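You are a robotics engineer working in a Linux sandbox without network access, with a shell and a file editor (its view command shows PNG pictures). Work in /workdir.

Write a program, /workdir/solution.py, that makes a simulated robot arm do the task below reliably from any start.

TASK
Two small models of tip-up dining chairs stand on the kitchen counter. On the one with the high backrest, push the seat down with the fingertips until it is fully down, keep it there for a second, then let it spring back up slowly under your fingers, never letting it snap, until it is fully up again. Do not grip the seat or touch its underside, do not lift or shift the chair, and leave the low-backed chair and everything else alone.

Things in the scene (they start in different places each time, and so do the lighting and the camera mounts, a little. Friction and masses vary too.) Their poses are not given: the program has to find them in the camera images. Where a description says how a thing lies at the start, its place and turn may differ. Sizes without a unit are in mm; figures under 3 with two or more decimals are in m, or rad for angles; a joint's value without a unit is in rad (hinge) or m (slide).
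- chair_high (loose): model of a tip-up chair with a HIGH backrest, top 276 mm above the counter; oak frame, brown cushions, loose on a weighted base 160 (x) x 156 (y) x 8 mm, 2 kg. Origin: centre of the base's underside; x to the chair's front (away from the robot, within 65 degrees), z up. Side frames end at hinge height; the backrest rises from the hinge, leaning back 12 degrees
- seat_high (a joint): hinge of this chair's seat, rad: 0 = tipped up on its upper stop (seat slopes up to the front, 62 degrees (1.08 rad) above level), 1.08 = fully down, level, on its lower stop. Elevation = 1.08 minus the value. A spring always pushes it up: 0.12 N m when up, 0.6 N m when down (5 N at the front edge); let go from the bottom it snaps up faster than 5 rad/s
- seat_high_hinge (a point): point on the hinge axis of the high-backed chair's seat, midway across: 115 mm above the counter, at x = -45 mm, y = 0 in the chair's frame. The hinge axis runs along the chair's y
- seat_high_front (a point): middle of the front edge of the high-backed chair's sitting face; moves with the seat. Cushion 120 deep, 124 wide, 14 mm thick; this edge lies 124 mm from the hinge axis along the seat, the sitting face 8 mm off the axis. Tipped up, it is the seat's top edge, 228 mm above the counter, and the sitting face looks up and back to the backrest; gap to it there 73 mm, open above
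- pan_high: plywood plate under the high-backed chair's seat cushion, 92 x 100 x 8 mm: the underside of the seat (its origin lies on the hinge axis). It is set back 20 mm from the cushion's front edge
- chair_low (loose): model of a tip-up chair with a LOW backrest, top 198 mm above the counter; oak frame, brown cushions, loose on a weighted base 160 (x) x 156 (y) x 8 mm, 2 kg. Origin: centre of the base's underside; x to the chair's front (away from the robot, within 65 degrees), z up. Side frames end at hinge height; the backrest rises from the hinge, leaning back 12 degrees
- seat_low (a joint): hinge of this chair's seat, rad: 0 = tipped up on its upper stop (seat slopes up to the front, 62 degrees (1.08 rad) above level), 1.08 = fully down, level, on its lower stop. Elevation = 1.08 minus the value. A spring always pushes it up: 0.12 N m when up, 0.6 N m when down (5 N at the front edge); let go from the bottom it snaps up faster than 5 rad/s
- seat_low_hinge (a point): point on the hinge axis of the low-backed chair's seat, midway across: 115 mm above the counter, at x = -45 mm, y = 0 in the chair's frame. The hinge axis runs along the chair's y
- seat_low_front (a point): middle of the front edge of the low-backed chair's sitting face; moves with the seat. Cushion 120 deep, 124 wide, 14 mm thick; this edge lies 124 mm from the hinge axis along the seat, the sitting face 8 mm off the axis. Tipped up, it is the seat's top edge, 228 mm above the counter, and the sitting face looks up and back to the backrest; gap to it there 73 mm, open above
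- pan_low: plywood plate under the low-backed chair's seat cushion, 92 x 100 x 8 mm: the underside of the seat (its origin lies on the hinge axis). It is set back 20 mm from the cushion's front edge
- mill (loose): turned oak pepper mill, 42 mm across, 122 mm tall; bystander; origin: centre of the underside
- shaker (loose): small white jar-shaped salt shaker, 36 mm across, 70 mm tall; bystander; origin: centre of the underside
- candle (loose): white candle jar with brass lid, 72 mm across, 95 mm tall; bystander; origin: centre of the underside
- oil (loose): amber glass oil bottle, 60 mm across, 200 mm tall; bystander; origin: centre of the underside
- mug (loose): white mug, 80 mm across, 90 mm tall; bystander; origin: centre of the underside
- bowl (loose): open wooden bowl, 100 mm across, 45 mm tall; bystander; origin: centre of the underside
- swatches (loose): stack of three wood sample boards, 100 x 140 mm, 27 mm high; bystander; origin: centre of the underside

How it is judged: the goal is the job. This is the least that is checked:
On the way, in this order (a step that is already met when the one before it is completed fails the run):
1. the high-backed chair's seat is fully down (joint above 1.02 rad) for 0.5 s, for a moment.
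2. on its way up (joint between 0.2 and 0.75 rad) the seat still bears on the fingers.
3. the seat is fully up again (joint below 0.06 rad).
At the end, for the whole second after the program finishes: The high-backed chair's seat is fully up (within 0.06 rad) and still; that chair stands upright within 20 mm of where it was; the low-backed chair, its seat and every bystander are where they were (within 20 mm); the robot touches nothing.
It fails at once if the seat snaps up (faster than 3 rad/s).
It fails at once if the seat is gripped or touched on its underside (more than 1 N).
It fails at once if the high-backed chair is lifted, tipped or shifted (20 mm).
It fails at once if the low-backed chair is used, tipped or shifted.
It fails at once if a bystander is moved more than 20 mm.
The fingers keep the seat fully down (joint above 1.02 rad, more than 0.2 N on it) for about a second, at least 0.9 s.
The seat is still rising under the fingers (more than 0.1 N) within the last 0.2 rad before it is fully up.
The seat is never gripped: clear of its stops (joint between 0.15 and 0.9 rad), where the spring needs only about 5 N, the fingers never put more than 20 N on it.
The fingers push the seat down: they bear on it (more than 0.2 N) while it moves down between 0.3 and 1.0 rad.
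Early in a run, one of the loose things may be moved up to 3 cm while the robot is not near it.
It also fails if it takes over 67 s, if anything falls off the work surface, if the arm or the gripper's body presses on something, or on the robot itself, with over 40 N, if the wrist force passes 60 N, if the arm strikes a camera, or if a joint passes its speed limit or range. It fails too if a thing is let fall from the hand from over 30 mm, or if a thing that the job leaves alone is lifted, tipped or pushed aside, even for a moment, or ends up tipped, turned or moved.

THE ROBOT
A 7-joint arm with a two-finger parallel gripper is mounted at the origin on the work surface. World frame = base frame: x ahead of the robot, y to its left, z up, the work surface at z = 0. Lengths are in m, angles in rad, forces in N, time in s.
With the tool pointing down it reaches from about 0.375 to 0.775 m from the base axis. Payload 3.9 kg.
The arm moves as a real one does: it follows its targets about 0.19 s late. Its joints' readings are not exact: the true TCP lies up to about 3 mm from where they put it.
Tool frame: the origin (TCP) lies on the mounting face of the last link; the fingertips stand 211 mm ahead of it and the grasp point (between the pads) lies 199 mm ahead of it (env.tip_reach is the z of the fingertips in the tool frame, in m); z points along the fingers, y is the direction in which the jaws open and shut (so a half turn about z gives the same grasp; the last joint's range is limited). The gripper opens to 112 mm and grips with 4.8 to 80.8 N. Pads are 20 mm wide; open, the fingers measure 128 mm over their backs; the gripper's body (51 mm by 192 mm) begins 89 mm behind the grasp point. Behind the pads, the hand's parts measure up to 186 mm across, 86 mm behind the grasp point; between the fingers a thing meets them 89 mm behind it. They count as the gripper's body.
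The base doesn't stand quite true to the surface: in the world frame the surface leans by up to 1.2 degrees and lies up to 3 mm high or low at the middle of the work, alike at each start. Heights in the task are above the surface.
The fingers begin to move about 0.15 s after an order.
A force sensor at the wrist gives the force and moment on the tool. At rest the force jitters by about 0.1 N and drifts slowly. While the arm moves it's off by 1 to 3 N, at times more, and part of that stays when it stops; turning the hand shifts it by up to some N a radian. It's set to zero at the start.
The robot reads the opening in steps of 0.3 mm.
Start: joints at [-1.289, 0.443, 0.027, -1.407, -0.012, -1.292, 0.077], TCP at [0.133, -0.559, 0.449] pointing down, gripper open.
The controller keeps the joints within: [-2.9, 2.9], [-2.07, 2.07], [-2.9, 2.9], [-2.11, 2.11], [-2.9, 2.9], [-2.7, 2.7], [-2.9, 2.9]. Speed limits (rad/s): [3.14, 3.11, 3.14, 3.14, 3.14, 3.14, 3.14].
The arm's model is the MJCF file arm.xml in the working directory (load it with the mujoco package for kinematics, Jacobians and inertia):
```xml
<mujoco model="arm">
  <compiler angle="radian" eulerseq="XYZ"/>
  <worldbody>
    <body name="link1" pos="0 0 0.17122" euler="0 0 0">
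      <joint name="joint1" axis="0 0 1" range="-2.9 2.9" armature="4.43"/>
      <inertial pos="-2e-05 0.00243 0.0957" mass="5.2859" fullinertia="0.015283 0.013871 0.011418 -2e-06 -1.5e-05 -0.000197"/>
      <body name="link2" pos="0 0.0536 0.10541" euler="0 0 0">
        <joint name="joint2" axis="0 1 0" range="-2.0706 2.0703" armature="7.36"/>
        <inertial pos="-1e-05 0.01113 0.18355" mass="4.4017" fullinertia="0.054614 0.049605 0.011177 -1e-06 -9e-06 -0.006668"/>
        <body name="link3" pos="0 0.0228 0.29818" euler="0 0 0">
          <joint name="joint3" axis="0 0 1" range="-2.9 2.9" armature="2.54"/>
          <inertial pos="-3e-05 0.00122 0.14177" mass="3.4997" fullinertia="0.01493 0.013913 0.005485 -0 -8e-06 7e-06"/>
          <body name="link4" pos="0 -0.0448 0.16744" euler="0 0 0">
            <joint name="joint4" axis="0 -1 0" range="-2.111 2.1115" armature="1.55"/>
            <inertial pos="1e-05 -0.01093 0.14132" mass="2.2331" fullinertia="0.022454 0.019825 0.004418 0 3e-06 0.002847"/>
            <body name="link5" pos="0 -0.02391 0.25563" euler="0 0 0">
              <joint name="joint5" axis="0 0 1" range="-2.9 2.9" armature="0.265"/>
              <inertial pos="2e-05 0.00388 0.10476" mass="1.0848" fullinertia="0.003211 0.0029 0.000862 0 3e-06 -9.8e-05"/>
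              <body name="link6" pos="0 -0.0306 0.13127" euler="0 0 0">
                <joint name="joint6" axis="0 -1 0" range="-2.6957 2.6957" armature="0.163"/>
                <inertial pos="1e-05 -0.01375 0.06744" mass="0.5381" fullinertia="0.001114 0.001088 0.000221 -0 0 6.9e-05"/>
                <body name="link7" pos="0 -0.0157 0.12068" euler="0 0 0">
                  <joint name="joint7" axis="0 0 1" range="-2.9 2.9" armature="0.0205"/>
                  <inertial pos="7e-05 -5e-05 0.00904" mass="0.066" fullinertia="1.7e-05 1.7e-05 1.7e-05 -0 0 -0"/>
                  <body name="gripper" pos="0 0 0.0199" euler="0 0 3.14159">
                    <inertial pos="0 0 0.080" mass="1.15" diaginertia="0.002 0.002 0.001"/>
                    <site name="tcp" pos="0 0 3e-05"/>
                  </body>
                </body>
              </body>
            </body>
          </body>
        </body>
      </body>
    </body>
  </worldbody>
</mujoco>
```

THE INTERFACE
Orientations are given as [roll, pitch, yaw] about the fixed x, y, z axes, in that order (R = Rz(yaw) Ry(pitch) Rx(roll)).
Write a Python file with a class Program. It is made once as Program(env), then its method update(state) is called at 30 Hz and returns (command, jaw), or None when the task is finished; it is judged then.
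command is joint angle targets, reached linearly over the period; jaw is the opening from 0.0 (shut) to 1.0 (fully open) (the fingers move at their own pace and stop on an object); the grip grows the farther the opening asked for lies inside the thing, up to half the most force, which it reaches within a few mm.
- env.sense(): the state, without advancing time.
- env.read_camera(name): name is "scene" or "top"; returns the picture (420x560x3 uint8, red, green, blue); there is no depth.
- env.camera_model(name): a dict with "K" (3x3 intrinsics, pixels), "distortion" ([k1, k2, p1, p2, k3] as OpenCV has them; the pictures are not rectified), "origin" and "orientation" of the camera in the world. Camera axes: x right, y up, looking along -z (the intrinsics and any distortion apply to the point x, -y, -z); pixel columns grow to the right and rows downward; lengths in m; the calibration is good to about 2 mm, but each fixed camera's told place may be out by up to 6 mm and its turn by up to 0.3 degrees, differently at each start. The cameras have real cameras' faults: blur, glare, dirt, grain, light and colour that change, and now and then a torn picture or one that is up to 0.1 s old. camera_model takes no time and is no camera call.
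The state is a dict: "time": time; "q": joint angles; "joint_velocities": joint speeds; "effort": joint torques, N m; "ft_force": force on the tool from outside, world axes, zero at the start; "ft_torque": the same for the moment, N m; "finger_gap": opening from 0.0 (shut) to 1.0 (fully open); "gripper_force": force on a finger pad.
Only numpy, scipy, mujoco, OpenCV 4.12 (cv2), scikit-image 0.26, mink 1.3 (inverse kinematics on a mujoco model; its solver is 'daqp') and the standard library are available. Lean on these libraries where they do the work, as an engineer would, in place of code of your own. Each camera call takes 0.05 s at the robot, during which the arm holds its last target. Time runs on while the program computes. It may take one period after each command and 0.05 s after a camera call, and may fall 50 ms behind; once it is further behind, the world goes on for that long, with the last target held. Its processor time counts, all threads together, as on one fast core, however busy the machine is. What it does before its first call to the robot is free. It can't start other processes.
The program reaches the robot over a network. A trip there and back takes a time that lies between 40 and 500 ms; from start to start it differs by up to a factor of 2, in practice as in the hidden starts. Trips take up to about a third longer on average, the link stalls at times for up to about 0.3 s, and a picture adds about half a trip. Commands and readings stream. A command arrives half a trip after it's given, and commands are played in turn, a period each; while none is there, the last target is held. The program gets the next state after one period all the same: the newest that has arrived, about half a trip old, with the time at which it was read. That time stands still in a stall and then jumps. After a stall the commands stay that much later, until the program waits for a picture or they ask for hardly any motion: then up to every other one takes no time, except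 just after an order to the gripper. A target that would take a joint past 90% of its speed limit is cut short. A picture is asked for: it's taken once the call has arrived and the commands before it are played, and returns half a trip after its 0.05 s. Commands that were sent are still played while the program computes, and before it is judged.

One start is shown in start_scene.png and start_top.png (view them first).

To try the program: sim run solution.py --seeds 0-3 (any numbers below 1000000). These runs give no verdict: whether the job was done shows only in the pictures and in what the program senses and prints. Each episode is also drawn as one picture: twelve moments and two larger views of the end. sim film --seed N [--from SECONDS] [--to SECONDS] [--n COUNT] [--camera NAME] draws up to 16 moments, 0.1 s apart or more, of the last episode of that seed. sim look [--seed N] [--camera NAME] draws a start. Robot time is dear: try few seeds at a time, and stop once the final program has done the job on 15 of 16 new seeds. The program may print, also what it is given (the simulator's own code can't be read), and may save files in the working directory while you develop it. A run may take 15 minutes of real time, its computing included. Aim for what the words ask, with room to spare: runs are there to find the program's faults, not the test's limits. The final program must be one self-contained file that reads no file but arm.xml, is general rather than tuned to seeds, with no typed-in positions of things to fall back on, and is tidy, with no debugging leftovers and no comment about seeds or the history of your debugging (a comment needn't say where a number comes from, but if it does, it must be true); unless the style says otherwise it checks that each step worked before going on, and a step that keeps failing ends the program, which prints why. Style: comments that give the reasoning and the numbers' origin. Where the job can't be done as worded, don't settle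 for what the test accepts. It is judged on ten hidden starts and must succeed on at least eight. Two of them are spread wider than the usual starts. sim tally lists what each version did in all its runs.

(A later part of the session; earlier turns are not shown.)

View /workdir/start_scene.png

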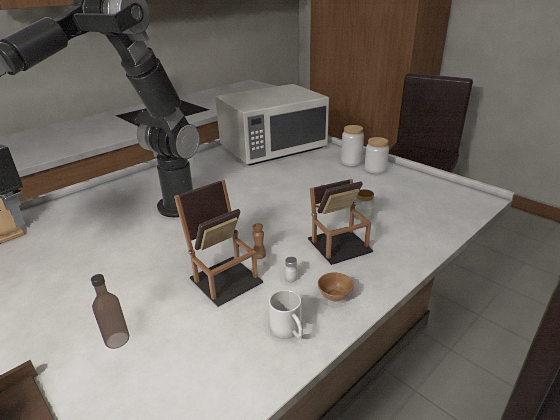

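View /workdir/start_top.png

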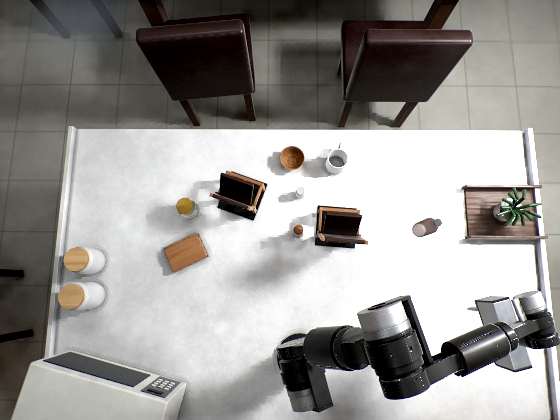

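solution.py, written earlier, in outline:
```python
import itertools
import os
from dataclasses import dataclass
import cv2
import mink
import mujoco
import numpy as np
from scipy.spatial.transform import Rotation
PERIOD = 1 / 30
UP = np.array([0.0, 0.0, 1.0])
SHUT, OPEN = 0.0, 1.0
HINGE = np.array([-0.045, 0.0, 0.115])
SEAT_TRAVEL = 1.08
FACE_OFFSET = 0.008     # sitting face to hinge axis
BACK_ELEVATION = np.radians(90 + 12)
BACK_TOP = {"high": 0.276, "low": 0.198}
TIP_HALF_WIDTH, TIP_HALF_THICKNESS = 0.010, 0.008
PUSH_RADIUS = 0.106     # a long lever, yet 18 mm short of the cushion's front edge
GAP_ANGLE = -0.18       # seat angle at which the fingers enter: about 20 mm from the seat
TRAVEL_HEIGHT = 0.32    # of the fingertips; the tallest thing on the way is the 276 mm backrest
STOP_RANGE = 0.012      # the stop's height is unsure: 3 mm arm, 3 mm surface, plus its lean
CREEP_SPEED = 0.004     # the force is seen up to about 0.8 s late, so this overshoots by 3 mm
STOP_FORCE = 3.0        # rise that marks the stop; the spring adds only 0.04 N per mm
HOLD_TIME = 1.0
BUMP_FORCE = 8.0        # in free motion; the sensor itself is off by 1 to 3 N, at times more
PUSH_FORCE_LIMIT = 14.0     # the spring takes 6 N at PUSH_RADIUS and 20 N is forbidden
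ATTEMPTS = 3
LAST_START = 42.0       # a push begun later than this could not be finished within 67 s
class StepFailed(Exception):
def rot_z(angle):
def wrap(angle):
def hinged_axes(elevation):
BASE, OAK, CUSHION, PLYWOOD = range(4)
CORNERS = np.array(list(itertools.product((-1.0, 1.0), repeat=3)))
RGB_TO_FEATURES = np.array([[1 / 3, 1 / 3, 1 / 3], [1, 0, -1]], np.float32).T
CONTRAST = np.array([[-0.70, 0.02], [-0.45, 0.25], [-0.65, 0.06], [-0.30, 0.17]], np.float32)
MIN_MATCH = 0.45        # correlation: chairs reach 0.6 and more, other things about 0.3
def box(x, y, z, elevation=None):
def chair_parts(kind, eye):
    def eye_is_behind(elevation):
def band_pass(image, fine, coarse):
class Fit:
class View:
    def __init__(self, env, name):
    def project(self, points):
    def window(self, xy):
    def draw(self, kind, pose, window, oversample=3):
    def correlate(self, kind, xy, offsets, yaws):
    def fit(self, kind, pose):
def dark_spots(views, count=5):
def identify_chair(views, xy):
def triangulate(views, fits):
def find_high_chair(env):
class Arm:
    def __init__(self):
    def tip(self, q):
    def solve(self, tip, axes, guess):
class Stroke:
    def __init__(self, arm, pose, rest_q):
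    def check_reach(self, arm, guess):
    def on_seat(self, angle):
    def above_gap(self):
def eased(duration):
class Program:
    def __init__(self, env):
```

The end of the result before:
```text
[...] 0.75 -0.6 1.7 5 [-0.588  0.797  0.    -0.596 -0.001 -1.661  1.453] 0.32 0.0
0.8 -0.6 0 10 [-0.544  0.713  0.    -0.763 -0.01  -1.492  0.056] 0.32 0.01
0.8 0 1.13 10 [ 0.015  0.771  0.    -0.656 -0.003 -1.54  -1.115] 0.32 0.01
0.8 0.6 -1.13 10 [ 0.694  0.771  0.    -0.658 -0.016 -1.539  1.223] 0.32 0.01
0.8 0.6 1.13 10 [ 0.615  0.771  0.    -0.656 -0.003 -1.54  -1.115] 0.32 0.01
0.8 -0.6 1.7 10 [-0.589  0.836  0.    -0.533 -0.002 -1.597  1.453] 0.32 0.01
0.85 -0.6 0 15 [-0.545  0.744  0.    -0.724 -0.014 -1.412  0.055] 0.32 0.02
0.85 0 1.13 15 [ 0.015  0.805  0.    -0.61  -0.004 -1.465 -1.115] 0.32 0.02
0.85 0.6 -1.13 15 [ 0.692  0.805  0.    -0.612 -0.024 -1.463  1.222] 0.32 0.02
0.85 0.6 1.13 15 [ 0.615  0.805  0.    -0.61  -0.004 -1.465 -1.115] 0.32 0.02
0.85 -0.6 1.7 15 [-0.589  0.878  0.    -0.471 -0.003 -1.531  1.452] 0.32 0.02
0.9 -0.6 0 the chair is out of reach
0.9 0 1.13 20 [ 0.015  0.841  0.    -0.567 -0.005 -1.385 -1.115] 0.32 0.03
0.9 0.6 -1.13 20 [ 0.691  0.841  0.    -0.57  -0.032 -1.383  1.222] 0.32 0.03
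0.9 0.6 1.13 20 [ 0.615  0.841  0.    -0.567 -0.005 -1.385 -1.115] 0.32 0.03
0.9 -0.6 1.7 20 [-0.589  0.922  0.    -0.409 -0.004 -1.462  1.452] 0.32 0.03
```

```bash
cd /workdir; cat solution.py dev/tail.py > dev/logged.py; sim run dev/logged.py --seeds 0-1; python -c "import matplotlib; print('mpl')"
```

```text
seed 0: ran (32.98 s, 1.48 s of it while the program computed)
  peaks (forces smoothed over 0.04 s; joint_speed as a share of its limit): {'wrist_N': 14.86, 'joint_speed': 0.32}
  printed:
    high-backed chair at x 0.514, y 0.162, yaw -0.77
    check [-0.0001  0.     -0.001 ] 0.8 0.8
    check [-0.      0.      0.0001] 0.8 0.8
    stop 20.4833 0.12185538532767567 0.11945650890458451 5.06833826536877 [-0.4419996   0.15248981 -0.12579977]
    check [-0.0001  0.0001 -0.0004] 0.81 0.8
    done at 30.8 s: the seat is up again and the chair is in its place
    /workdir/data/r07_2889.pkl
seed 1: ran (30.91 s, 1.48 s of it while the program computed)
  peaks (forces smoothed over 0.04 s; joint_speed as a share of its limit): {'wrist_N': 15.16, 'joint_speed': 0.31}
  printed:
    high-backed chair at x 0.438, y -0.130, yaw 1.10
    check [ 0.0004 -0.0004  0.0051] 0.69 0.71
    check [ 0.0003 -0.0004  0.0056] 0.68 0.71
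    stop 18.7417 0.1235032573078178 0.12185650896791261 3.399993288302614 [-0.10749545  0.93727473  0.07209846]
    check [ 0.0002 -0.0004  0.0053] 0.69 0.71
    done at 28.9 s: the seat is up again and the chair is in its place
    /workdir/data/r06_2888.pkl
seed 0 drawn, picture: /workdir/pics/film_8_0.png
seed 1 drawn, picture: /workdir/pics/film_8_1.png
2 run
Traceback (most recent call last):
  File "<string>", line 1, in <module>
    import matplotlib; print('mpl')
    ^^^^^^^^^^^^^^^^^
ModuleNotFoundError: No module named 'matplotlib'
```

View /workdir/pics/film_8_1.png

```bash
cd /workdir; cat > dev/pl.py <<'E'
import sys,pickle; sys.path.insert(0,'.')
from solution import *
np.set_printoptions(precision=1,suppress=True,linewidth=150)
arm=Arm(); arm.tip_reach=.2108
d=pickle.load(open(sys.argv[1],'rb')); a,b,k=map(float,sys.argv[2:5])
for i,(s,q) in enumerate(d['log']):
    if a<s['time']<b and i%k==0: print(round(s['time'],2),arm.tip(s['q'])[0]*1000,(arm.tip(q)[0]-arm.tip(s['q'])[0])*1000,s['ft_force'],np.round(s['ft_torque'],2).tolist())
E
python dev/pl.py data/r07* 8 29 12; echo; python dev/pl.py data/r07* 19 23.3 2; echo;  python dev/pl.py data/r06* 7 27 12; echo; python dev/pl.py data/r06* 17.6 21.5 2
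```

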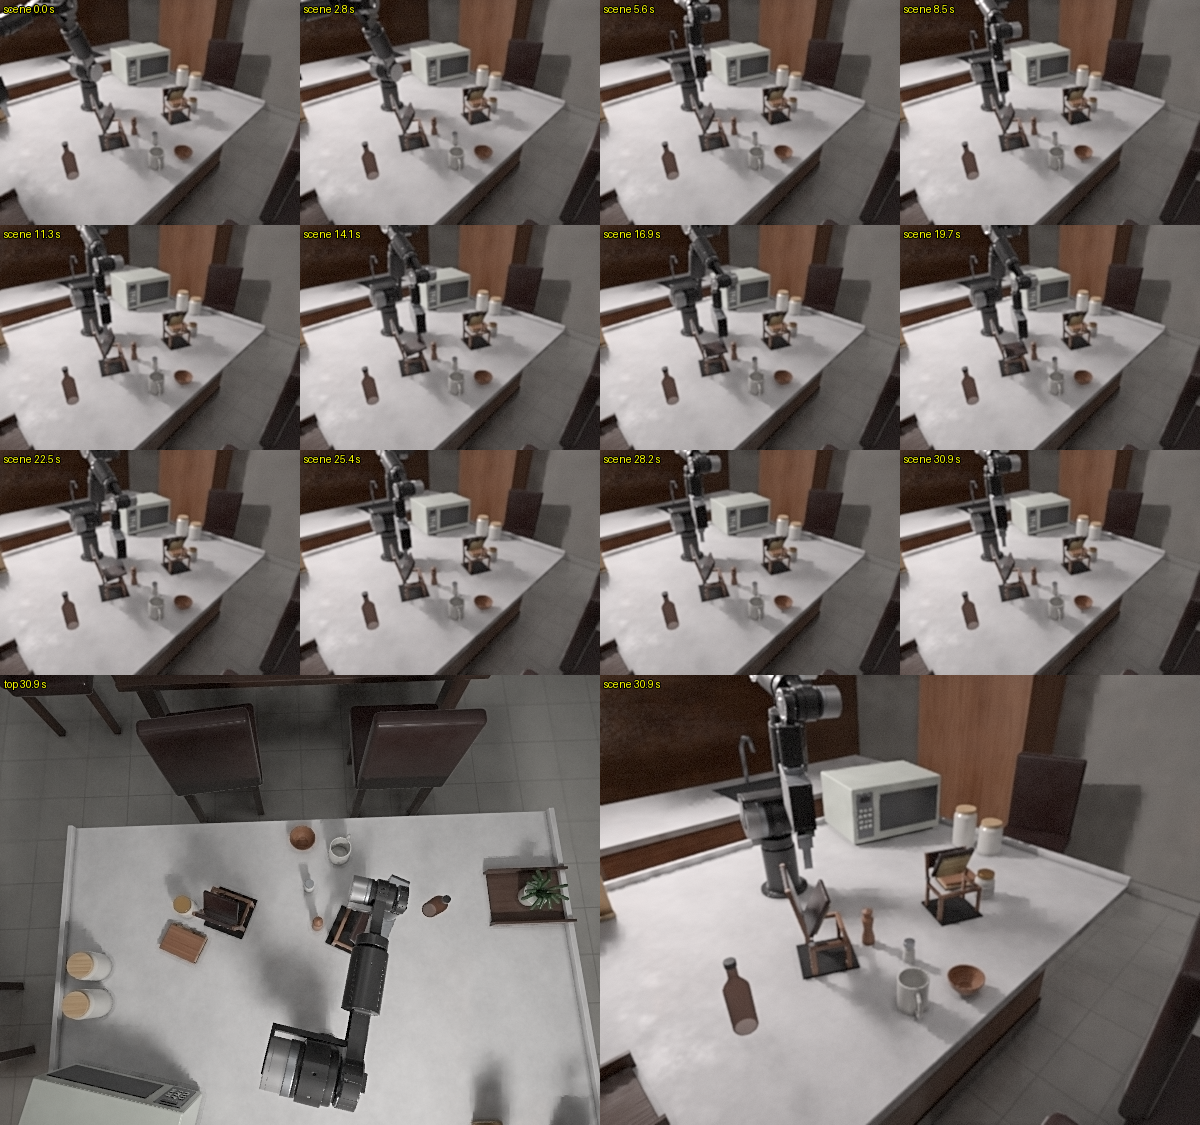

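```text
8.29 [492.4 183.1 310.4] [  0.1   0.  -16.3] [-0.1  0.  -0.1] [0.01, 0.02, 0.0]
8.68 [492.5 183.2 292.9] [  0.  -0. -20.] [-0.4 -0.4 -0.7] [0.01, 0.01, 0.0]
9.07 [492.5 183.2 271.4] [  0.   -0.1 -20.3] [-0.8 -0.6  0.3] [0.0, 0.02, 0.01]
9.45 [492.5 183.2 251. ] [  0.   -0.  -18.4] [-0.5  0.2  0.5] [0.02, 0.02, 0.01]
9.88 [492.5 183.2 232.3] [ -0.   -0.1 -11.2] [-0.8 -0.3 -0.1] [0.0, 0.02, -0.01]
10.28 [492.4 183.1 221.2] [ 0.  -0.  -2.8] [-0.5 -0.4 -0.2] [-0.0, 0.01, 0.0]
11.48 [492.4 183.2 218.4] [ 0.2 -0.2 -0. ] [-0.5  0.3 -0.1] [0.01, 0.02, 0.01]
11.88 [492.4 183.1 218.1] [ 2.5 -2.4 -0.6] [-0.4  0.  -0.2] [0.02, 0.0, 0.0]
12.28 [493.1 181.8 216.1] [ 6.7 -5.8 -0.7] [-1.   1.  -0.2] [0.04, 0.03, 0.01]
12.68 [500.  175.5 214.8] [ 6.7 -6.1 -3.3] [-0.7 -0.  -0.3] [0.01, 0.01, -0.01]
13.07 [507.1 168.9 211.1] [ 7.7 -7.4 -5.7] [-0.5  1.2  0.7] [0.16, 0.13, -0.0]
13.48 [515.8 160.5 204.6] [ 7.6 -7.4 -7.8] [-2.1  0.4  2.3] [-0.07, 0.18, -0.01]
13.88 [524.4 152.2 195.7] [ 7.  -6.9 -9.7] [-1.7 -0.7  3.1] [-0.14, 0.12, 0.0]
14.28 [532.3 144.7 185. ] [  5.9  -5.9 -11.2] [-0.9 -1.3  3.7] [-0.27, 0.08, 0.0]
14.68 [539.4 138.6 173.6] [  3.9  -4.7 -12. ] [-3.9 -1.   2.3] [-0.32, 0.8, -0.02]
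15.08 [544.8 133.6 161. ] [  1.8  -3.  -10.4] [-1.2 -2.4  5.1] [-0.72, 0.04, -0.02]
15.47 [548.  130.3 150.3] [ 0.4 -1.5 -8.4] [ 0.4 -3.4  5.3] [-0.82, -0.26, -0.0]
15.88 [550.1 128.3 141.8] [-0.7 -0.4 -5.3] [ 1.2 -3.6  5.2] [-0.95, -0.34, 0.0]
16.27 [550.9 127.4 136.9] [-1.3  0.3 -2. ] [ 1.2 -4.3  5.5] [-1.01, -0.4, -0.01]
16.68 [551.2 127.1 135.4] [-1.6  0.6 -0.9] [ 1.  -2.7  5. ] [-0.71, -0.35, -0.0]
17.08 [551.3 127.1 134.8] [-1.6  0.6 -1.9] [ 1.5 -4.2  5.8] [-1.01, -0.43, -0.01]
17.47 [551.4 127.1 133.3] [-1.7  0.6 -2. ] [ 1.6 -5.   5.2] [-1.1, -0.5, -0.01]
17.88 [551.5 127.1 131.7] [-1.8  0.6 -2. ] [ 1.7 -4.5  5.1] [-1.1, -0.51, -0.01]
18.28 [551.5 127.2 130.2] [-1.9  0.5 -2. ] [ 2.3 -4.7  5.3] [-1.11, -0.58, -0.0]
18.67 [551.6 127.2 128.6] [-2.   0.5 -2.1] [ 2.1 -4.8  5.3] [-1.15, -0.63, -0.0]
19.08 [551.7 127.2 127. ] [-2.   0.5 -2.1] [ 2.5 -5.3  5.2] [-1.2, -0.68, -0.0]
19.47 [551.8 127.  125.5] [-2.2  0.7 -2.2] [ 2.4 -5.   5.3] [-1.18, -0.71, -0.01]
19.88 [551.9 127.  123.9] [-2.3  0.7 -2.2] [ 2.6 -5.   5.5] [-1.22, -0.76, 0.01]
20.28 [551.9 127.  122.3] [-2.3  0.7 -2.2] [ 2.8 -5.3  5.8] [-1.23, -0.75, 0.01]
20.68 [552.  126.9 121.5] [-2.4  0.8 -0.7] [ 1.4 -5.1 12.8] [-1.18, -0.28, 0.02]
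21.07 [552.  126.9 121.4] [-2.4  0.8  0.4] [ 1.2 -5.  13.7] [-1.2, -0.24, 0.02]
21.48 [552.  126.9 121.4] [-2.4  0.8  0.4] [ 1.1 -5.  13.9] [-1.19, -0.24, 0.03]
21.88 [552.  126.9 121.4] [-2.4  0.8  0.4] [ 1.1 -5.  14. ] [-1.19, -0.24, 0.02]
22.15 [552.  126.9 121.4] [-2.4  0.8  4.5] [ 1.  -4.9 13.8] [-1.19, -0.24, 0.02]
22.68 [552.  126.9 121.5] [-2.3  0.8 12.1] [ 4.8 -4.5 13.2] [-1.03, -1.1, 0.02]
23.08 [550.1 126.7 125.5] [-0.6  1.1  9.9] [2.8 2.9 4.8] [0.65, -0.89, 0.04]
23.48 [548.8 126.8 134.3] [0.2 1.5 5. ] [-1.3  4.7  3.6] [0.98, 0.2, 0.02]
23.88 [548.6 126.9 138.3] [-1.   2.8  8.4] [-3.3  3.8  3.1] [0.87, 0.67, -0.0]
24.06 [548.5 126.9 141.2] [-3.7  5.4 15.6] [-3.5  3.8  1.7] [0.81, 0.69, -0.01]
24.68 [546.1 130.4 152.5] [-5.6  6.1 16.2] [-3.5 -2.1  3.9] [-0.67, 0.54, -0.02]
25.07 [542.5 134.3 163.5] [-8.   8.1 17.6] [-2.7 -1.6  2.5] [-0.42, 0.62, -0.03]
25.46 [537.4 139.3 175.1] [-10.5  10.4  17.4] [-3.9  0.4  0.9] [-0.01, 0.73, -0.02]
25.88 [530.2 146.9 187.9] [-11.8  11.1  14.2] [-2.9  0.8  0.3] [0.16, 0.57, -0.01]
26.28 [522.9 155.  199. ] [-12.9  11.1  10.3] [-2.4  1.2 -0.3] [0.16, 0.37, -0.0]
26.68 [515.  163.6 207.5] [-12.6   9.9   6.5] [-0.5  1.5  0.9] [0.2, -0.05, 0.01]
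26.92 [509.  167.8 210.4] [-12.4  11.3   6.3] [-0.4  1.1  0.1] [0.15, -0.02, 0.01]
27.48 [498.9 177.  215.7] [-5.7  5.4  2.4] [-0.9  0.6  0.3] [0.02, 0.02, 0.0]
27.88 [494.4 181.3 217.6] [-2.   1.8  1.4] [-0.8 -0.1  0.1] [0.03, 0.02, 0.0]
28.28 [492.3 183.1 218.5] [ 0.2  0.1 14.7] [-0.8  0.2 -0.1] [0.02, 0.01, 0.01]
28.68 [491.5 182.8 229.5] [ 1.   0.4 31.8] [-0.   0.5  0.1] [0.03, 0.0, 0.01]

19.08 [551.7 127.2 127. ] [-2.   0.5 -2.1] [ 2.5 -5.3  5.2] [-1.2, -0.68, -0.0]
19.15 [551.7 127.1 126.8] [-2.1  0.6 -2.1] [ 2.3 -4.   5.4] [-0.92, -0.61, 0.0]
19.21 [551.7 127.1 126.5] [-2.1  0.6 -2.1] [ 2.  -3.2  5.3] [-0.8, -0.58, 0.01]
19.28 [551.7 127.1 126.2] [-2.1  0.6 -2.1] [ 2.1 -3.7  5.2] [-0.92, -0.62, 0.01]
19.35 [551.8 127.1 126. ] [-2.1  0.6 -2.1] [ 2.2 -4.3  4.9] [-1.03, -0.64, 0.0]
19.42 [551.8 127.1 125.7] [-2.2  0.6 -2.1] [ 2.4 -4.7  5.2] [-1.12, -0.68, 0.01]
19.47 [551.8 127.  125.5] [-2.2  0.7 -2.2] [ 2.4 -5.   5.3] [-1.18, -0.71, -0.01]
19.55 [551.8 127.  125.2] [-2.2  0.7 -2.1] [ 2.6 -4.1  5.2] [-1.01, -0.67, 0.0]
19.62 [551.8 127.  124.9] [-2.2  0.7 -2.1] [ 2.9 -4.1  5.5] [-1.08, -0.7, 0.0]
19.67 [551.9 127.  124.7] [-2.3  0.7 -2.2] [ 2.7 -4.3  5.5] [-1.16, -0.73, 0.0]
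19.74 [551.9 127.  124.5] [-2.3  0.7 -2.2] [ 2.7 -5.1  5.8] [-1.26, -0.77, 0.0]
19.81 [551.9 127.  124.2] [-2.3  0.7 -2.2] [ 3.  -5.1  5.7] [-1.27, -0.76, 0.01]
19.88 [551.9 127.  123.9] [-2.3  0.7 -2.2] [ 2.6 -5.   5.5] [-1.22, -0.76, 0.01]
19.95 [551.9 127.  123.6] [-2.3  0.7 -2.2] [ 2.7 -5.2  5.9] [-1.21, -0.75, 0.01]
20.02 [551.9 127.  123.4] [-2.3  0.7 -2.2] [ 2.8 -4.8  5.5] [-1.24, -0.77, 0.01]
20.07 [551.9 126.9 123.1] [-2.3  0.8 -2.2] [ 3.1 -5.   5.7] [-1.3, -0.78, 0.02]
20.15 [551.9 127.  122.8] [-2.3  0.7 -2.2] [ 3.2 -5.5  6. ] [-1.3, -0.77, 0.02]
20.22 [552.  127.  122.6] [-2.3  0.7 -2.2] [ 2.8 -5.4  5.9] [-1.33, -0.79, 0.01]
20.28 [551.9 127.  122.3] [-2.3  0.7 -2.2] [ 2.8 -5.3  5.8] [-1.23, -0.75, 0.01]
20.35 [551.9 127.  122. ] [-2.3  0.7 -2.2] [ 2.9 -5.5  6.2] [-1.33, -0.77, 0.02]
20.4 [552.  126.9 121.9] [-2.3  0.8 -2.3] [ 2.2 -4.5  7.7] [-1.06, -0.61, 0.03]
20.48 [552.  126.9 121.8] [-2.3  0.7 -2.3] [ 2.  -4.7  9.1] [-1.12, -0.51, 0.03]
20.54 [552.  126.9 121.7] [-2.4  0.8 -2. ] [ 1.9 -4.9 10.3] [-1.15, -0.44, 0.02]
20.62 [552.  126.9 121.6] [-2.4  0.8 -1.4] [ 1.7 -4.9 11.5] [-1.16, -0.36, 0.02]
20.68 [552.  126.9 121.5] [-2.4  0.8 -0.7] [ 1.4 -5.1 12.8] [-1.18, -0.28, 0.02]
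20.74 [552.  126.9 121.5] [-2.4  0.8 -0.1] [ 1.  -5.1 13.6] [-1.2, -0.24, 0.02]
20.82 [552.  126.9 121.4] [-2.4  0.8  0.3] [ 1.2 -5.  13.8] [-1.19, -0.24, 0.03]
20.88 [552.  126.9 121.4] [-2.4  0.8  0.4] [ 1.1 -5.1 13.9] [-1.2, -0.24, 0.02]
20.93 [552.  126.9 121.4] [-2.4  0.8  0.4] [ 1.1 -5.  13.7] [-1.2, -0.24, 0.03]
21.02 [552.  126.9 121.5] [-2.4  0.8  0.4] [ 1.  -5.  13.9] [-1.2, -0.24, 0.03]
21.07 [552.  126.9 121.4] [-2.4  0.8  0.4] [ 1.2 -5.  13.7] [-1.2, -0.24, 0.02]
21.15 [552.  126.9 121.4] [-2.4  0.8  0.4] [ 1.1 -4.9 13.8] [-1.2, -0.24, 0.03]
21.21 [552.  126.9 121.4] [-2.4  0.8  0.4] [ 1.  -5.  13.7] [-1.2, -0.23, 0.02]
21.28 [552.  126.9 121.4] [-2.4  0.8  0.4] [ 1.1 -4.9 13.9] [-1.2, -0.24, 0.03]
21.35 [552.  126.9 121.4] [-2.4  0.8  0.4] [ 1.1 -5.1 13.8] [-1.2, -0.23, 0.03]
21.41 [552.  126.9 121.4] [-2.4  0.8  0.4] [ 0.9 -4.8 14. ] [-1.2, -0.24, 0.02]
21.48 [552.  126.9 121.4] [-2.4  0.8  0.4] [ 1.1 -5.  13.9] [-1.19, -0.24, 0.03]
21.55 [552.  126.9 121.4] [-2.4  0.8  0.4] [ 0.9 -4.9 13.8] [-1.2, -0.24, 0.02]
21.62 [552.  126.9 121.4] [-2.4  0.8  0.4] [ 1.1 -5.  13.8] [-1.2, -0.23, 0.02]
21.68 [552.  126.9 121.4] [-2.4  0.8  0.4] [ 1.1 -5.1 13.7] [-1.2, -0.23, 0.02]
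21.74 [552.  126.9 121.4] [-2.4  0.8  0.4] [ 1.  -5.1 13.8] [-1.2, -0.24, 0.02]
21.82 [552.  126.9 121.4] [-2.4  0.8  0.4] [ 1.1 -5.  13.8] [-1.19, -0.23, 0.03]
21.88 [552.  126.9 121.4] [-2.4  0.8  0.4] [ 1.1 -5.  14. ] [-1.19, -0.24, 0.02]
21.94 [552.  126.9 121.4] [-2.4  0.8  0.4] [ 1.1 -4.9 13.8] [-1.21, -0.24, 0.03]
22.01 [552.1 126.9 121.4] [-2.4  0.8  0.8] [ 1.1 -5.  13.9] [-1.2, -0.24, 0.03]
22.07 [552.  126.9 121.4] [-2.4  0.8  1.4] [ 1.2 -5.  13.9] [-1.2, -0.24, 0.02]
22.14 [552.  126.9 121.4] [-2.4  0.8  2.2] [ 1.2 -5.  13.9] [-1.2, -0.23, 0.02]
22.15 [552.  126.9 121.4] [-2.4  0.8  3.3] [ 1.  -4.9 13.8] [-1.19, -0.24, 0.02]
22.15 [552.  126.9 121.4] [-2.4  0.8  4.5] [ 1.  -4.9 13.8] [-1.19, -0.24, 0.02]
22.35 [552.  126.9 121.4] [-2.4  0.8  5.9] [ 1.1 -4.8 13.8] [-1.2, -0.23, 0.03]
22.42 [552.  126.9 121.4] [-2.4  0.8  7.3] [ 1.1 -5.  13.9] [-1.2, -0.25, 0.03]
22.48 [552.  126.9 121.4] [-2.4  0.8  8.7] [ 1.1 -5.1 13.9] [-1.2, -0.23, 0.03]
22.55 [552.  126.9 121.4] [-2.4  0.8 10. ] [ 1.6 -4.9 13.4] [-1.18, -0.38, 0.03]
22.59 [552.  126.9 121.4] [-2.3  0.8 11.2] [ 2.7 -4.7 13.8] [-1.13, -0.6, 0.02]
22.68 [552.  126.9 121.5] [-2.3  0.8 12.1] [ 4.8 -4.5 13.2] [-1.03, -1.1, 0.02]
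22.73 [551.9 126.9 121.6] [-2.3  0.8 12.7] [ 5.5 -4.  11.9] [-0.98, -1.31, 0.02]
22.82 [551.9 126.9 122. ] [-2.3  0.8 12.8] [ 7.1 -3.   6.7] [-0.86, -1.59, 0.04]
22.88 [551.3 126.9 122.2] [-1.7  0.8 12.7] [4.8 1.6 5.2] [0.19, -1.16, 0.03]
22.95 [550.9 126.8 122.7] [-1.3  0.9 12.3] [3.9 2.1 4.7] [0.38, -1.08, 0.03]
23.02 [550.7 126.8 123.8] [-1.1  0.9 11.3] [3.2 3.  4.9] [0.58, -0.98, 0.04]
23.08 [550.1 126.7 125.5] [-0.6  1.1  9.9] [2.8 2.9 4.8] [0.65, -0.89, 0.04]
23.14 [549.7 126.6 127.5] [-0.2  1.2  8.3] [2.1 4.3 4.3] [0.89, -0.65, 0.03]
23.22 [549.3 126.6 130. ] [0.1 1.3 6.3] [0.5 4.9 4.3] [1.05, -0.32, 0.04]
23.27 [549.1 126.5 131.3] [0.2 1.5 5.6] [-0.4  4.8  4. ] [1.09, -0.15, 0.03]

7.34 [ 423.8 -156.3  311.1] [  0.1  -0.1 -13.9] [-0.7  0.7  0.3] [0.02, -0.0, 0.01]
7.74 [ 423.9 -156.4  293.2] [  0.   -0.  -16.6] [-0.3  0.1  1.4] [0.01, -0.01, 0.01]
8.14 [ 424.  -156.4  271.8] [ -0.   -0.  -17.2] [0.2 1.2 0.6] [0.02, -0.01, 0.01]
8.53 [ 424.  -156.4  250.6] [ -0.   -0.  -15.3] [-0.7  1.1 -0.1] [0.02, 0.0, 0.02]
8.94 [ 423.9 -156.4  232.1] [ 0.  -0.  -9.7] [-0.7  1.  -0.7] [0.01, 0.01, 0.02]
9.34 [ 423.9 -156.4  221. ] [-0.  -0.  -2.7] [-0.4  0.9  0.1] [0.02, -0.01, 0.01]
10.38 [ 423.9 -156.4  218.4] [ 0.2  0.3 -0.1] [-0.1  1.   0.3] [0.02, -0.01, 0.01]
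10.78 [ 424.2 -155.5  218.1] [ 1.5  2.5 -0.8] [-0.4  1.   0.1] [-0.0, 0.01, 0.02]
11.18 [ 426.3 -151.8  217. ] [ 2.5  5.  -1.9] [-0.2  0.7  0.3] [0.02, -0.01, 0.01]
11.57 [ 429.8 -145.   214.4] [ 3.5  6.9 -3.3] [-0.2  0.8 -0.1] [0.01, 0.0, 0.0]
11.97 [ 434.3 -136.   209.8] [ 4.2  8.2 -5.1] [-0.3 -1.9  0.1] [-0.34, 0.12, -0.0]
12.37 [ 439.5 -125.7  203.1] [ 4.5  8.6 -7.2] [-1.3 -1.6 -0.4] [-0.47, 0.23, 0.01]
12.78 [ 445.  -115.   193.7] [ 4.   7.7 -8.7] [-1.9 -2.1  0.8] [-0.6, 0.31, 0.01]
13.18 [ 449.9 -105.5  182.5] [ 3.3  6.4 -9.6] [-1.9 -1.6  1.2] [-0.72, 0.37, 0.01]
13.57 [453.8 -97.9 170.5] [ 2.5  4.9 -9.8] [-1.8 -3.2  1.7] [-0.83, 0.41, 0.01]
13.97 [456.8 -92.1 158.3] [ 1.5  3.1 -8.5] [-1.9 -2.7  2.4] [-0.86, 0.4, 0.01]
14.38 [458.6 -88.6 147.9] [ 0.8  1.8 -6.5] [-2.3 -3.5  3. ] [-0.95, 0.38, 0.01]
14.78 [459.6 -86.6 140.2] [ 0.3  0.9 -3.9] [-1.2 -3.7  3. ] [-1.0, 0.33, 0.0]
15.18 [460.1 -85.8 135.8] [-0.   0.3 -0.9] [-1.5 -4.   3.5] [-1.0, 0.27, -0.0]
15.53 [460.1 -85.6 135. ] [-0.   0.1 -0.6] [-1.1 -3.6  3.4] [-0.97, 0.23, -0.0]
15.97 [460.2 -85.5 134.3] [-0.1  0.  -1.5] [-1.2 -2.8  3.8] [-0.79, 0.14, -0.0]
16.37 [460.3 -85.4 132.8] [-0.2 -0.1 -1.6] [-0.4 -0.9  4.3] [-0.32, -0.01, -0.0]
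16.77 [460.3 -85.3 131.1] [-0.3 -0.2 -1.5] [0.7 1.8 4.8] [0.3, -0.24, 0.0]
17.18 [460.4 -85.2 129.5] [-0.3 -0.3 -1.5] [1.8 4.7 5.2] [0.85, -0.48, 0.01]
17.57 [460.5 -85.2 128. ] [-0.4 -0.3 -1.6] [1.9 5.9 5.2] [1.17, -0.52, 0.02]
17.98 [460.5 -85.2 126.4] [-0.4 -0.3 -1.6] [1.9 5.9 5.4] [1.17, -0.53, 0.02]
18.38 [460.5 -85.2 124.8] [-0.5 -0.3 -1.6] [2.1 5.8 5.8] [1.27, -0.55, 0.04]
18.77 [460.6 -85.1 123.3] [-0.5 -0.3 -1.4] [1.9 7.5 8.2] [1.5, -0.44, 0.03]
19.18 [460.6 -85.1 122.9] [-0.6 -0.4  0.6] [ 0.8  8.1 13.2] [1.7, -0.18, 0.02]
19.57 [460.6 -85.1 122.9] [-0.5 -0.3  0.6] [ 0.9  8.1 13.1] [1.7, -0.17, 0.02]
19.98 [460.6 -85.1 122.9] [-0.5 -0.4  0.6] [ 0.8  8.  13.1] [1.7, -0.18, 0.01]
20.37 [460.6 -85.1 122.9] [-0.6 -0.4  2.9] [ 0.9  7.9 13.1] [1.69, -0.17, 0.02]
20.77 [460.5 -85.1 123.2] [-0.4 -0.4  9.9] [5.9 6.8 9.6] [1.43, -1.4, 0.04]
21.18 [458.2 -85.2 130.6] [ 1.8 -0.3  4.7] [ 1.  -3.   3.2] [-0.84, -0.22, -0.02]
21.57 [458.4 -85.2 135.1] [ 1.3 -1.   3.8] [-3.8 -1.7  3.8] [-0.5, 0.84, 0.01]
21.97 [459.7 -85.4 140. ] [-0.8 -2.5  5.9] [-3.9 -1.9  2.6] [-0.57, 0.77, 0.03]
22.38 [459.1 -87.7 148.1] [-1.9 -3.3  7.8] [-1.7  3.2  4.3] [0.67, 0.34, 0.04]
22.77 [457.3 -92.1 158.5] [-2.7 -4.2  9.2] [0.8 3.3 4.9] [0.6, -0.06, 0.02]
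23.17 [454.3 -97.6 170.2] [-3.4 -5.9  9.9] [1.5 1.6 3.6] [0.28, -0.25, 0.01]
23.57 [ 449.9 -105.5  182.5] [-3.8 -7.3  9.1] [0.5 1.3 3.3] [0.07, -0.26, 0.01]
23.98 [ 444.8 -115.   193.7] [-4.  -8.3  7.6] [1.2 1.8 2.8] [0.01, -0.14, 0.01]
24.38 [ 439.4 -125.5  203. ] [-4.  -8.3  5.8] [0.  0.9 1.7] [0.01, -0.0, 0.02]
24.77 [ 434.2 -136.   209.8] [-3.6 -7.4  3.9] [0.4 1.  0.6] [-0.01, 0.05, 0.01]
25.18 [ 429.7 -145.   214.3] [-2.8 -5.7  2.3] [0.5 1.1 0.5] [0.01, -0.01, 0.01]
25.57 [ 426.3 -151.9  217. ] [-1.7 -3.4  1.1] [-0.1  1.   0.1] [0.01, 0.0, 0.01]
25.98 [ 424.3 -155.6  218.1] [-0.4 -0.8  0.5] [ 0.2  1.1 -0.2] [0.0, 0.0, 0.01]
26.37 [ 423.9 -156.3  220.1] [ 0.1 -0.1 11.3] [-0.1  1.  -0.5] [0.01, -0.0, 0.01]
26.77 [ 423.9 -156.4  236.7] [ 0.  -0.  21.9] [-0.2  0.6  0.7] [0.02, -0.01, 0.01]

17.64 [460.5 -85.2 127.7] [-0.4 -0.3 -1.6] [1.8 5.8 5.1] [1.15, -0.52, 0.03]
17.71 [460.5 -85.2 127.4] [-0.4 -0.3 -1.6] [2.1 5.9 4.9] [1.09, -0.51, 0.02]
17.77 [460.5 -85.2 127.1] [-0.4 -0.3 -1.6] [1.7 5.6 5.2] [1.09, -0.49, 0.02]
17.84 [460.5 -85.2 126.9] [-0.4 -0.3 -1.6] [2.1 6.4 5.5] [1.17, -0.52, 0.03]
17.91 [460.5 -85.2 126.6] [-0.4 -0.3 -1.6] [2.2 6.  5.3] [1.15, -0.53, 0.03]
17.98 [460.5 -85.2 126.4] [-0.4 -0.3 -1.6] [1.9 5.9 5.4] [1.17, -0.53, 0.02]
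18.04 [460.5 -85.2 126.1] [-0.4 -0.3 -1.6] [1.9 6.5 5.3] [1.24, -0.54, 0.03]
18.11 [460.5 -85.2 125.8] [-0.4 -0.3 -1.6] [2.2 6.2 5.3] [1.23, -0.53, 0.03]
18.18 [460.5 -85.2 125.6] [-0.5 -0.3 -1.6] [2.1 5.8 5.5] [1.19, -0.54, 0.02]
18.24 [460.5 -85.2 125.3] [-0.5 -0.3 -1.6] [2.2 5.8 5.8] [1.17, -0.54, 0.03]
18.31 [460.5 -85.2 125. ] [-0.5 -0.3 -1.6] [2.2 5.6 5.3] [1.16, -0.54, 0.03]
18.38 [460.5 -85.2 124.8] [-0.5 -0.3 -1.6] [2.1 5.8 5.8] [1.27, -0.55, 0.04]
18.44 [460.5 -85.2 124.5] [-0.5 -0.3 -1.6] [1.9 6.2 5.9] [1.23, -0.54, 0.03]
18.51 [460.5 -85.1 124.3] [-0.5 -0.3 -1.6] [1.8 6.6 5.9] [1.35, -0.54, 0.05]
18.57 [460.5 -85.2 124. ] [-0.5 -0.3 -1.6] [1.9 6.6 5.8] [1.36, -0.54, 0.03]
18.64 [460.6 -85.1 123.8] [-0.5 -0.3 -1.6] [2.2 6.7 6.2] [1.38, -0.53, 0.03]
18.71 [460.6 -85.1 123.5] [-0.5 -0.3 -1.6] [2.2 6.6 6.2] [1.41, -0.51, 0.03]
18.77 [460.6 -85.1 123.3] [-0.5 -0.3 -1.4] [1.9 7.5 8.2] [1.5, -0.44, 0.03]
18.84 [460.6 -85.1 123.2] [-0.5 -0.3 -0.9] [1.5 7.8 9.8] [1.56, -0.34, 0.02]
18.91 [460.6 -85.1 123.1] [-0.5 -0.3 -0.4] [ 1.3  7.7 11.2] [1.63, -0.27, 0.02]
18.97 [460.6 -85.1 123. ] [-0.5 -0.4  0.1] [ 1.   8.  12.6] [1.67, -0.2, 0.01]
19.04 [460.6 -85.1 122.9] [-0.5 -0.3  0.5] [ 0.9  8.  13. ] [1.7, -0.16, 0.01]
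19.11 [460.6 -85.2 122.9] [-0.6 -0.3  0.6] [ 0.7  8.  13.1] [1.69, -0.17, 0.01]
19.18 [460.6 -85.1 122.9] [-0.6 -0.4  0.6] [ 0.8  8.1 13.2] [1.7, -0.18, 0.02]
19.24 [460.6 -85.1 122.9] [-0.6 -0.4  0.6] [ 0.9  8.2 13.1] [1.7, -0.18, 0.02]
19.31 [460.6 -85.1 122.9] [-0.5 -0.4  0.6] [ 1.   7.9 13.1] [1.69, -0.17, 0.02]
19.38 [460.6 -85.1 122.9] [-0.5 -0.3  0.6] [ 0.8  8.  13.1] [1.7, -0.18, 0.02]
19.43 [460.6 -85.1 122.9] [-0.5 -0.3  0.6] [ 0.8  8.1 13.2] [1.69, -0.18, 0.01]
19.51 [460.6 -85.1 122.9] [-0.6 -0.3  0.6] [ 0.9  8.1 13.2] [1.7, -0.18, 0.02]
19.57 [460.6 -85.1 122.9] [-0.5 -0.3  0.6] [ 0.9  8.1 13.1] [1.7, -0.17, 0.02]
19.64 [460.6 -85.1 122.9] [-0.5 -0.3  0.6] [ 0.9  7.9 13.2] [1.69, -0.18, 0.02]
19.71 [460.6 -85.1 122.9] [-0.6 -0.3  0.6] [ 0.8  8.  13.1] [1.7, -0.17, 0.01]
19.77 [460.6 -85.1 122.9] [-0.5 -0.3  0.6] [ 0.9  8.  13. ] [1.7, -0.18, 0.01]
19.84 [460.6 -85.1 122.9] [-0.5 -0.3  0.6] [ 0.8  8.  13.2] [1.7, -0.17, 0.01]
19.9 [460.6 -85.1 122.9] [-0.6 -0.3  0.6] [ 0.8  8.1 13. ] [1.7, -0.17, 0.02]
19.98 [460.6 -85.1 122.9] [-0.5 -0.4  0.6] [ 0.8  8.  13.1] [1.7, -0.18, 0.01]
20.04 [460.6 -85.1 122.9] [-0.5 -0.4  0.6] [ 0.7  8.  13.2] [1.7, -0.17, 0.01]
20.11 [460.6 -85.2 122.9] [-0.5 -0.3  0.6] [ 0.9  8.1 13.1] [1.7, -0.17, 0.02]
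20.18 [460.6 -85.1 122.9] [-0.5 -0.3  0.7] [ 0.7  8.1 13.2] [1.69, -0.18, 0.01]
20.24 [460.6 -85.1 122.9] [-0.5 -0.4  1.2] [ 0.8  8.  13.1] [1.7, -0.17, 0.01]
20.31 [460.6 -85.1 122.9] [-0.6 -0.4  1.9] [ 0.8  8.1 13.1] [1.7, -0.18, 0.01]
20.37 [460.6 -85.1 122.9] [-0.6 -0.4  2.9] [ 0.9  7.9 13.1] [1.69, -0.17, 0.02]
20.44 [460.6 -85.1 122.9] [-0.5 -0.4  4. ] [ 0.9  8.1 13.2] [1.7, -0.18, 0.02]
20.51 [460.6 -85.1 122.9] [-0.5 -0.4  5.3] [ 0.9  8.1 13.1] [1.69, -0.18, 0.01]
20.57 [460.6 -85.1 122.9] [-0.5 -0.3  6.6] [ 0.8  8.  13. ] [1.69, -0.17, 0.01]
20.64 [460.6 -85.1 123. ] [-0.5 -0.3  7.9] [ 2.9  7.7 12.8] [1.62, -0.66, 0.03]
20.71 [460.5 -85.1 123. ] [-0.5 -0.4  9.1] [ 5.3  7.3 12.6] [1.55, -1.22, 0.04]
20.77 [460.5 -85.1 123.2] [-0.4 -0.4  9.9] [5.9 6.8 9.6] [1.43, -1.4, 0.04]
20.84 [460.1 -85.2 123.5] [-0.  -0.2 10.5] [5.2 1.1 5.8] [0.19, -1.18, 0.03]
20.9 [459.5 -85.3 123.9] [ 0.6 -0.2 10.7] [ 4.9 -1.   4.6] [-0.19, -1.24, 0.02]
20.98 [459.  -85.2 125. ] [ 1.  -0.3  9.9] [ 4.  -0.1  4.7] [-0.18, -0.96, -0.01]
21.04 [458.5 -85.2 126.6] [ 1.6 -0.3  8.3] [ 3.2 -1.2  4.5] [-0.39, -0.84, -0.01]
21.11 [458.4 -85.2 128.7] [ 1.7 -0.3  6.4] [ 2.1 -2.3  4.2] [-0.73, -0.52, -0.01]
21.18 [458.2 -85.2 130.6] [ 1.8 -0.3  4.7] [ 1.  -3.   3.2] [-0.84, -0.22, -0.02]
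21.24 [458.1 -85.2 132. ] [ 1.9 -0.4  3.6] [-0.3 -3.3  3.5] [-0.88, 0.03, -0.01]
21.31 [458.1 -85.2 132.9] [ 1.9 -0.4  3.1] [-1.3 -3.1  3.6] [-0.93, 0.24, 0.01]
21.38 [458.1 -85.2 133.6] [ 1.8 -0.5  3. ] [-2.4 -3.2  3.5] [-0.84, 0.45, 0.01]
21.44 [458.2 -85.2 134.1] [ 1.7 -0.7  3.1] [-2.9 -2.9  3.6] [-0.78, 0.61, 0.02]
```

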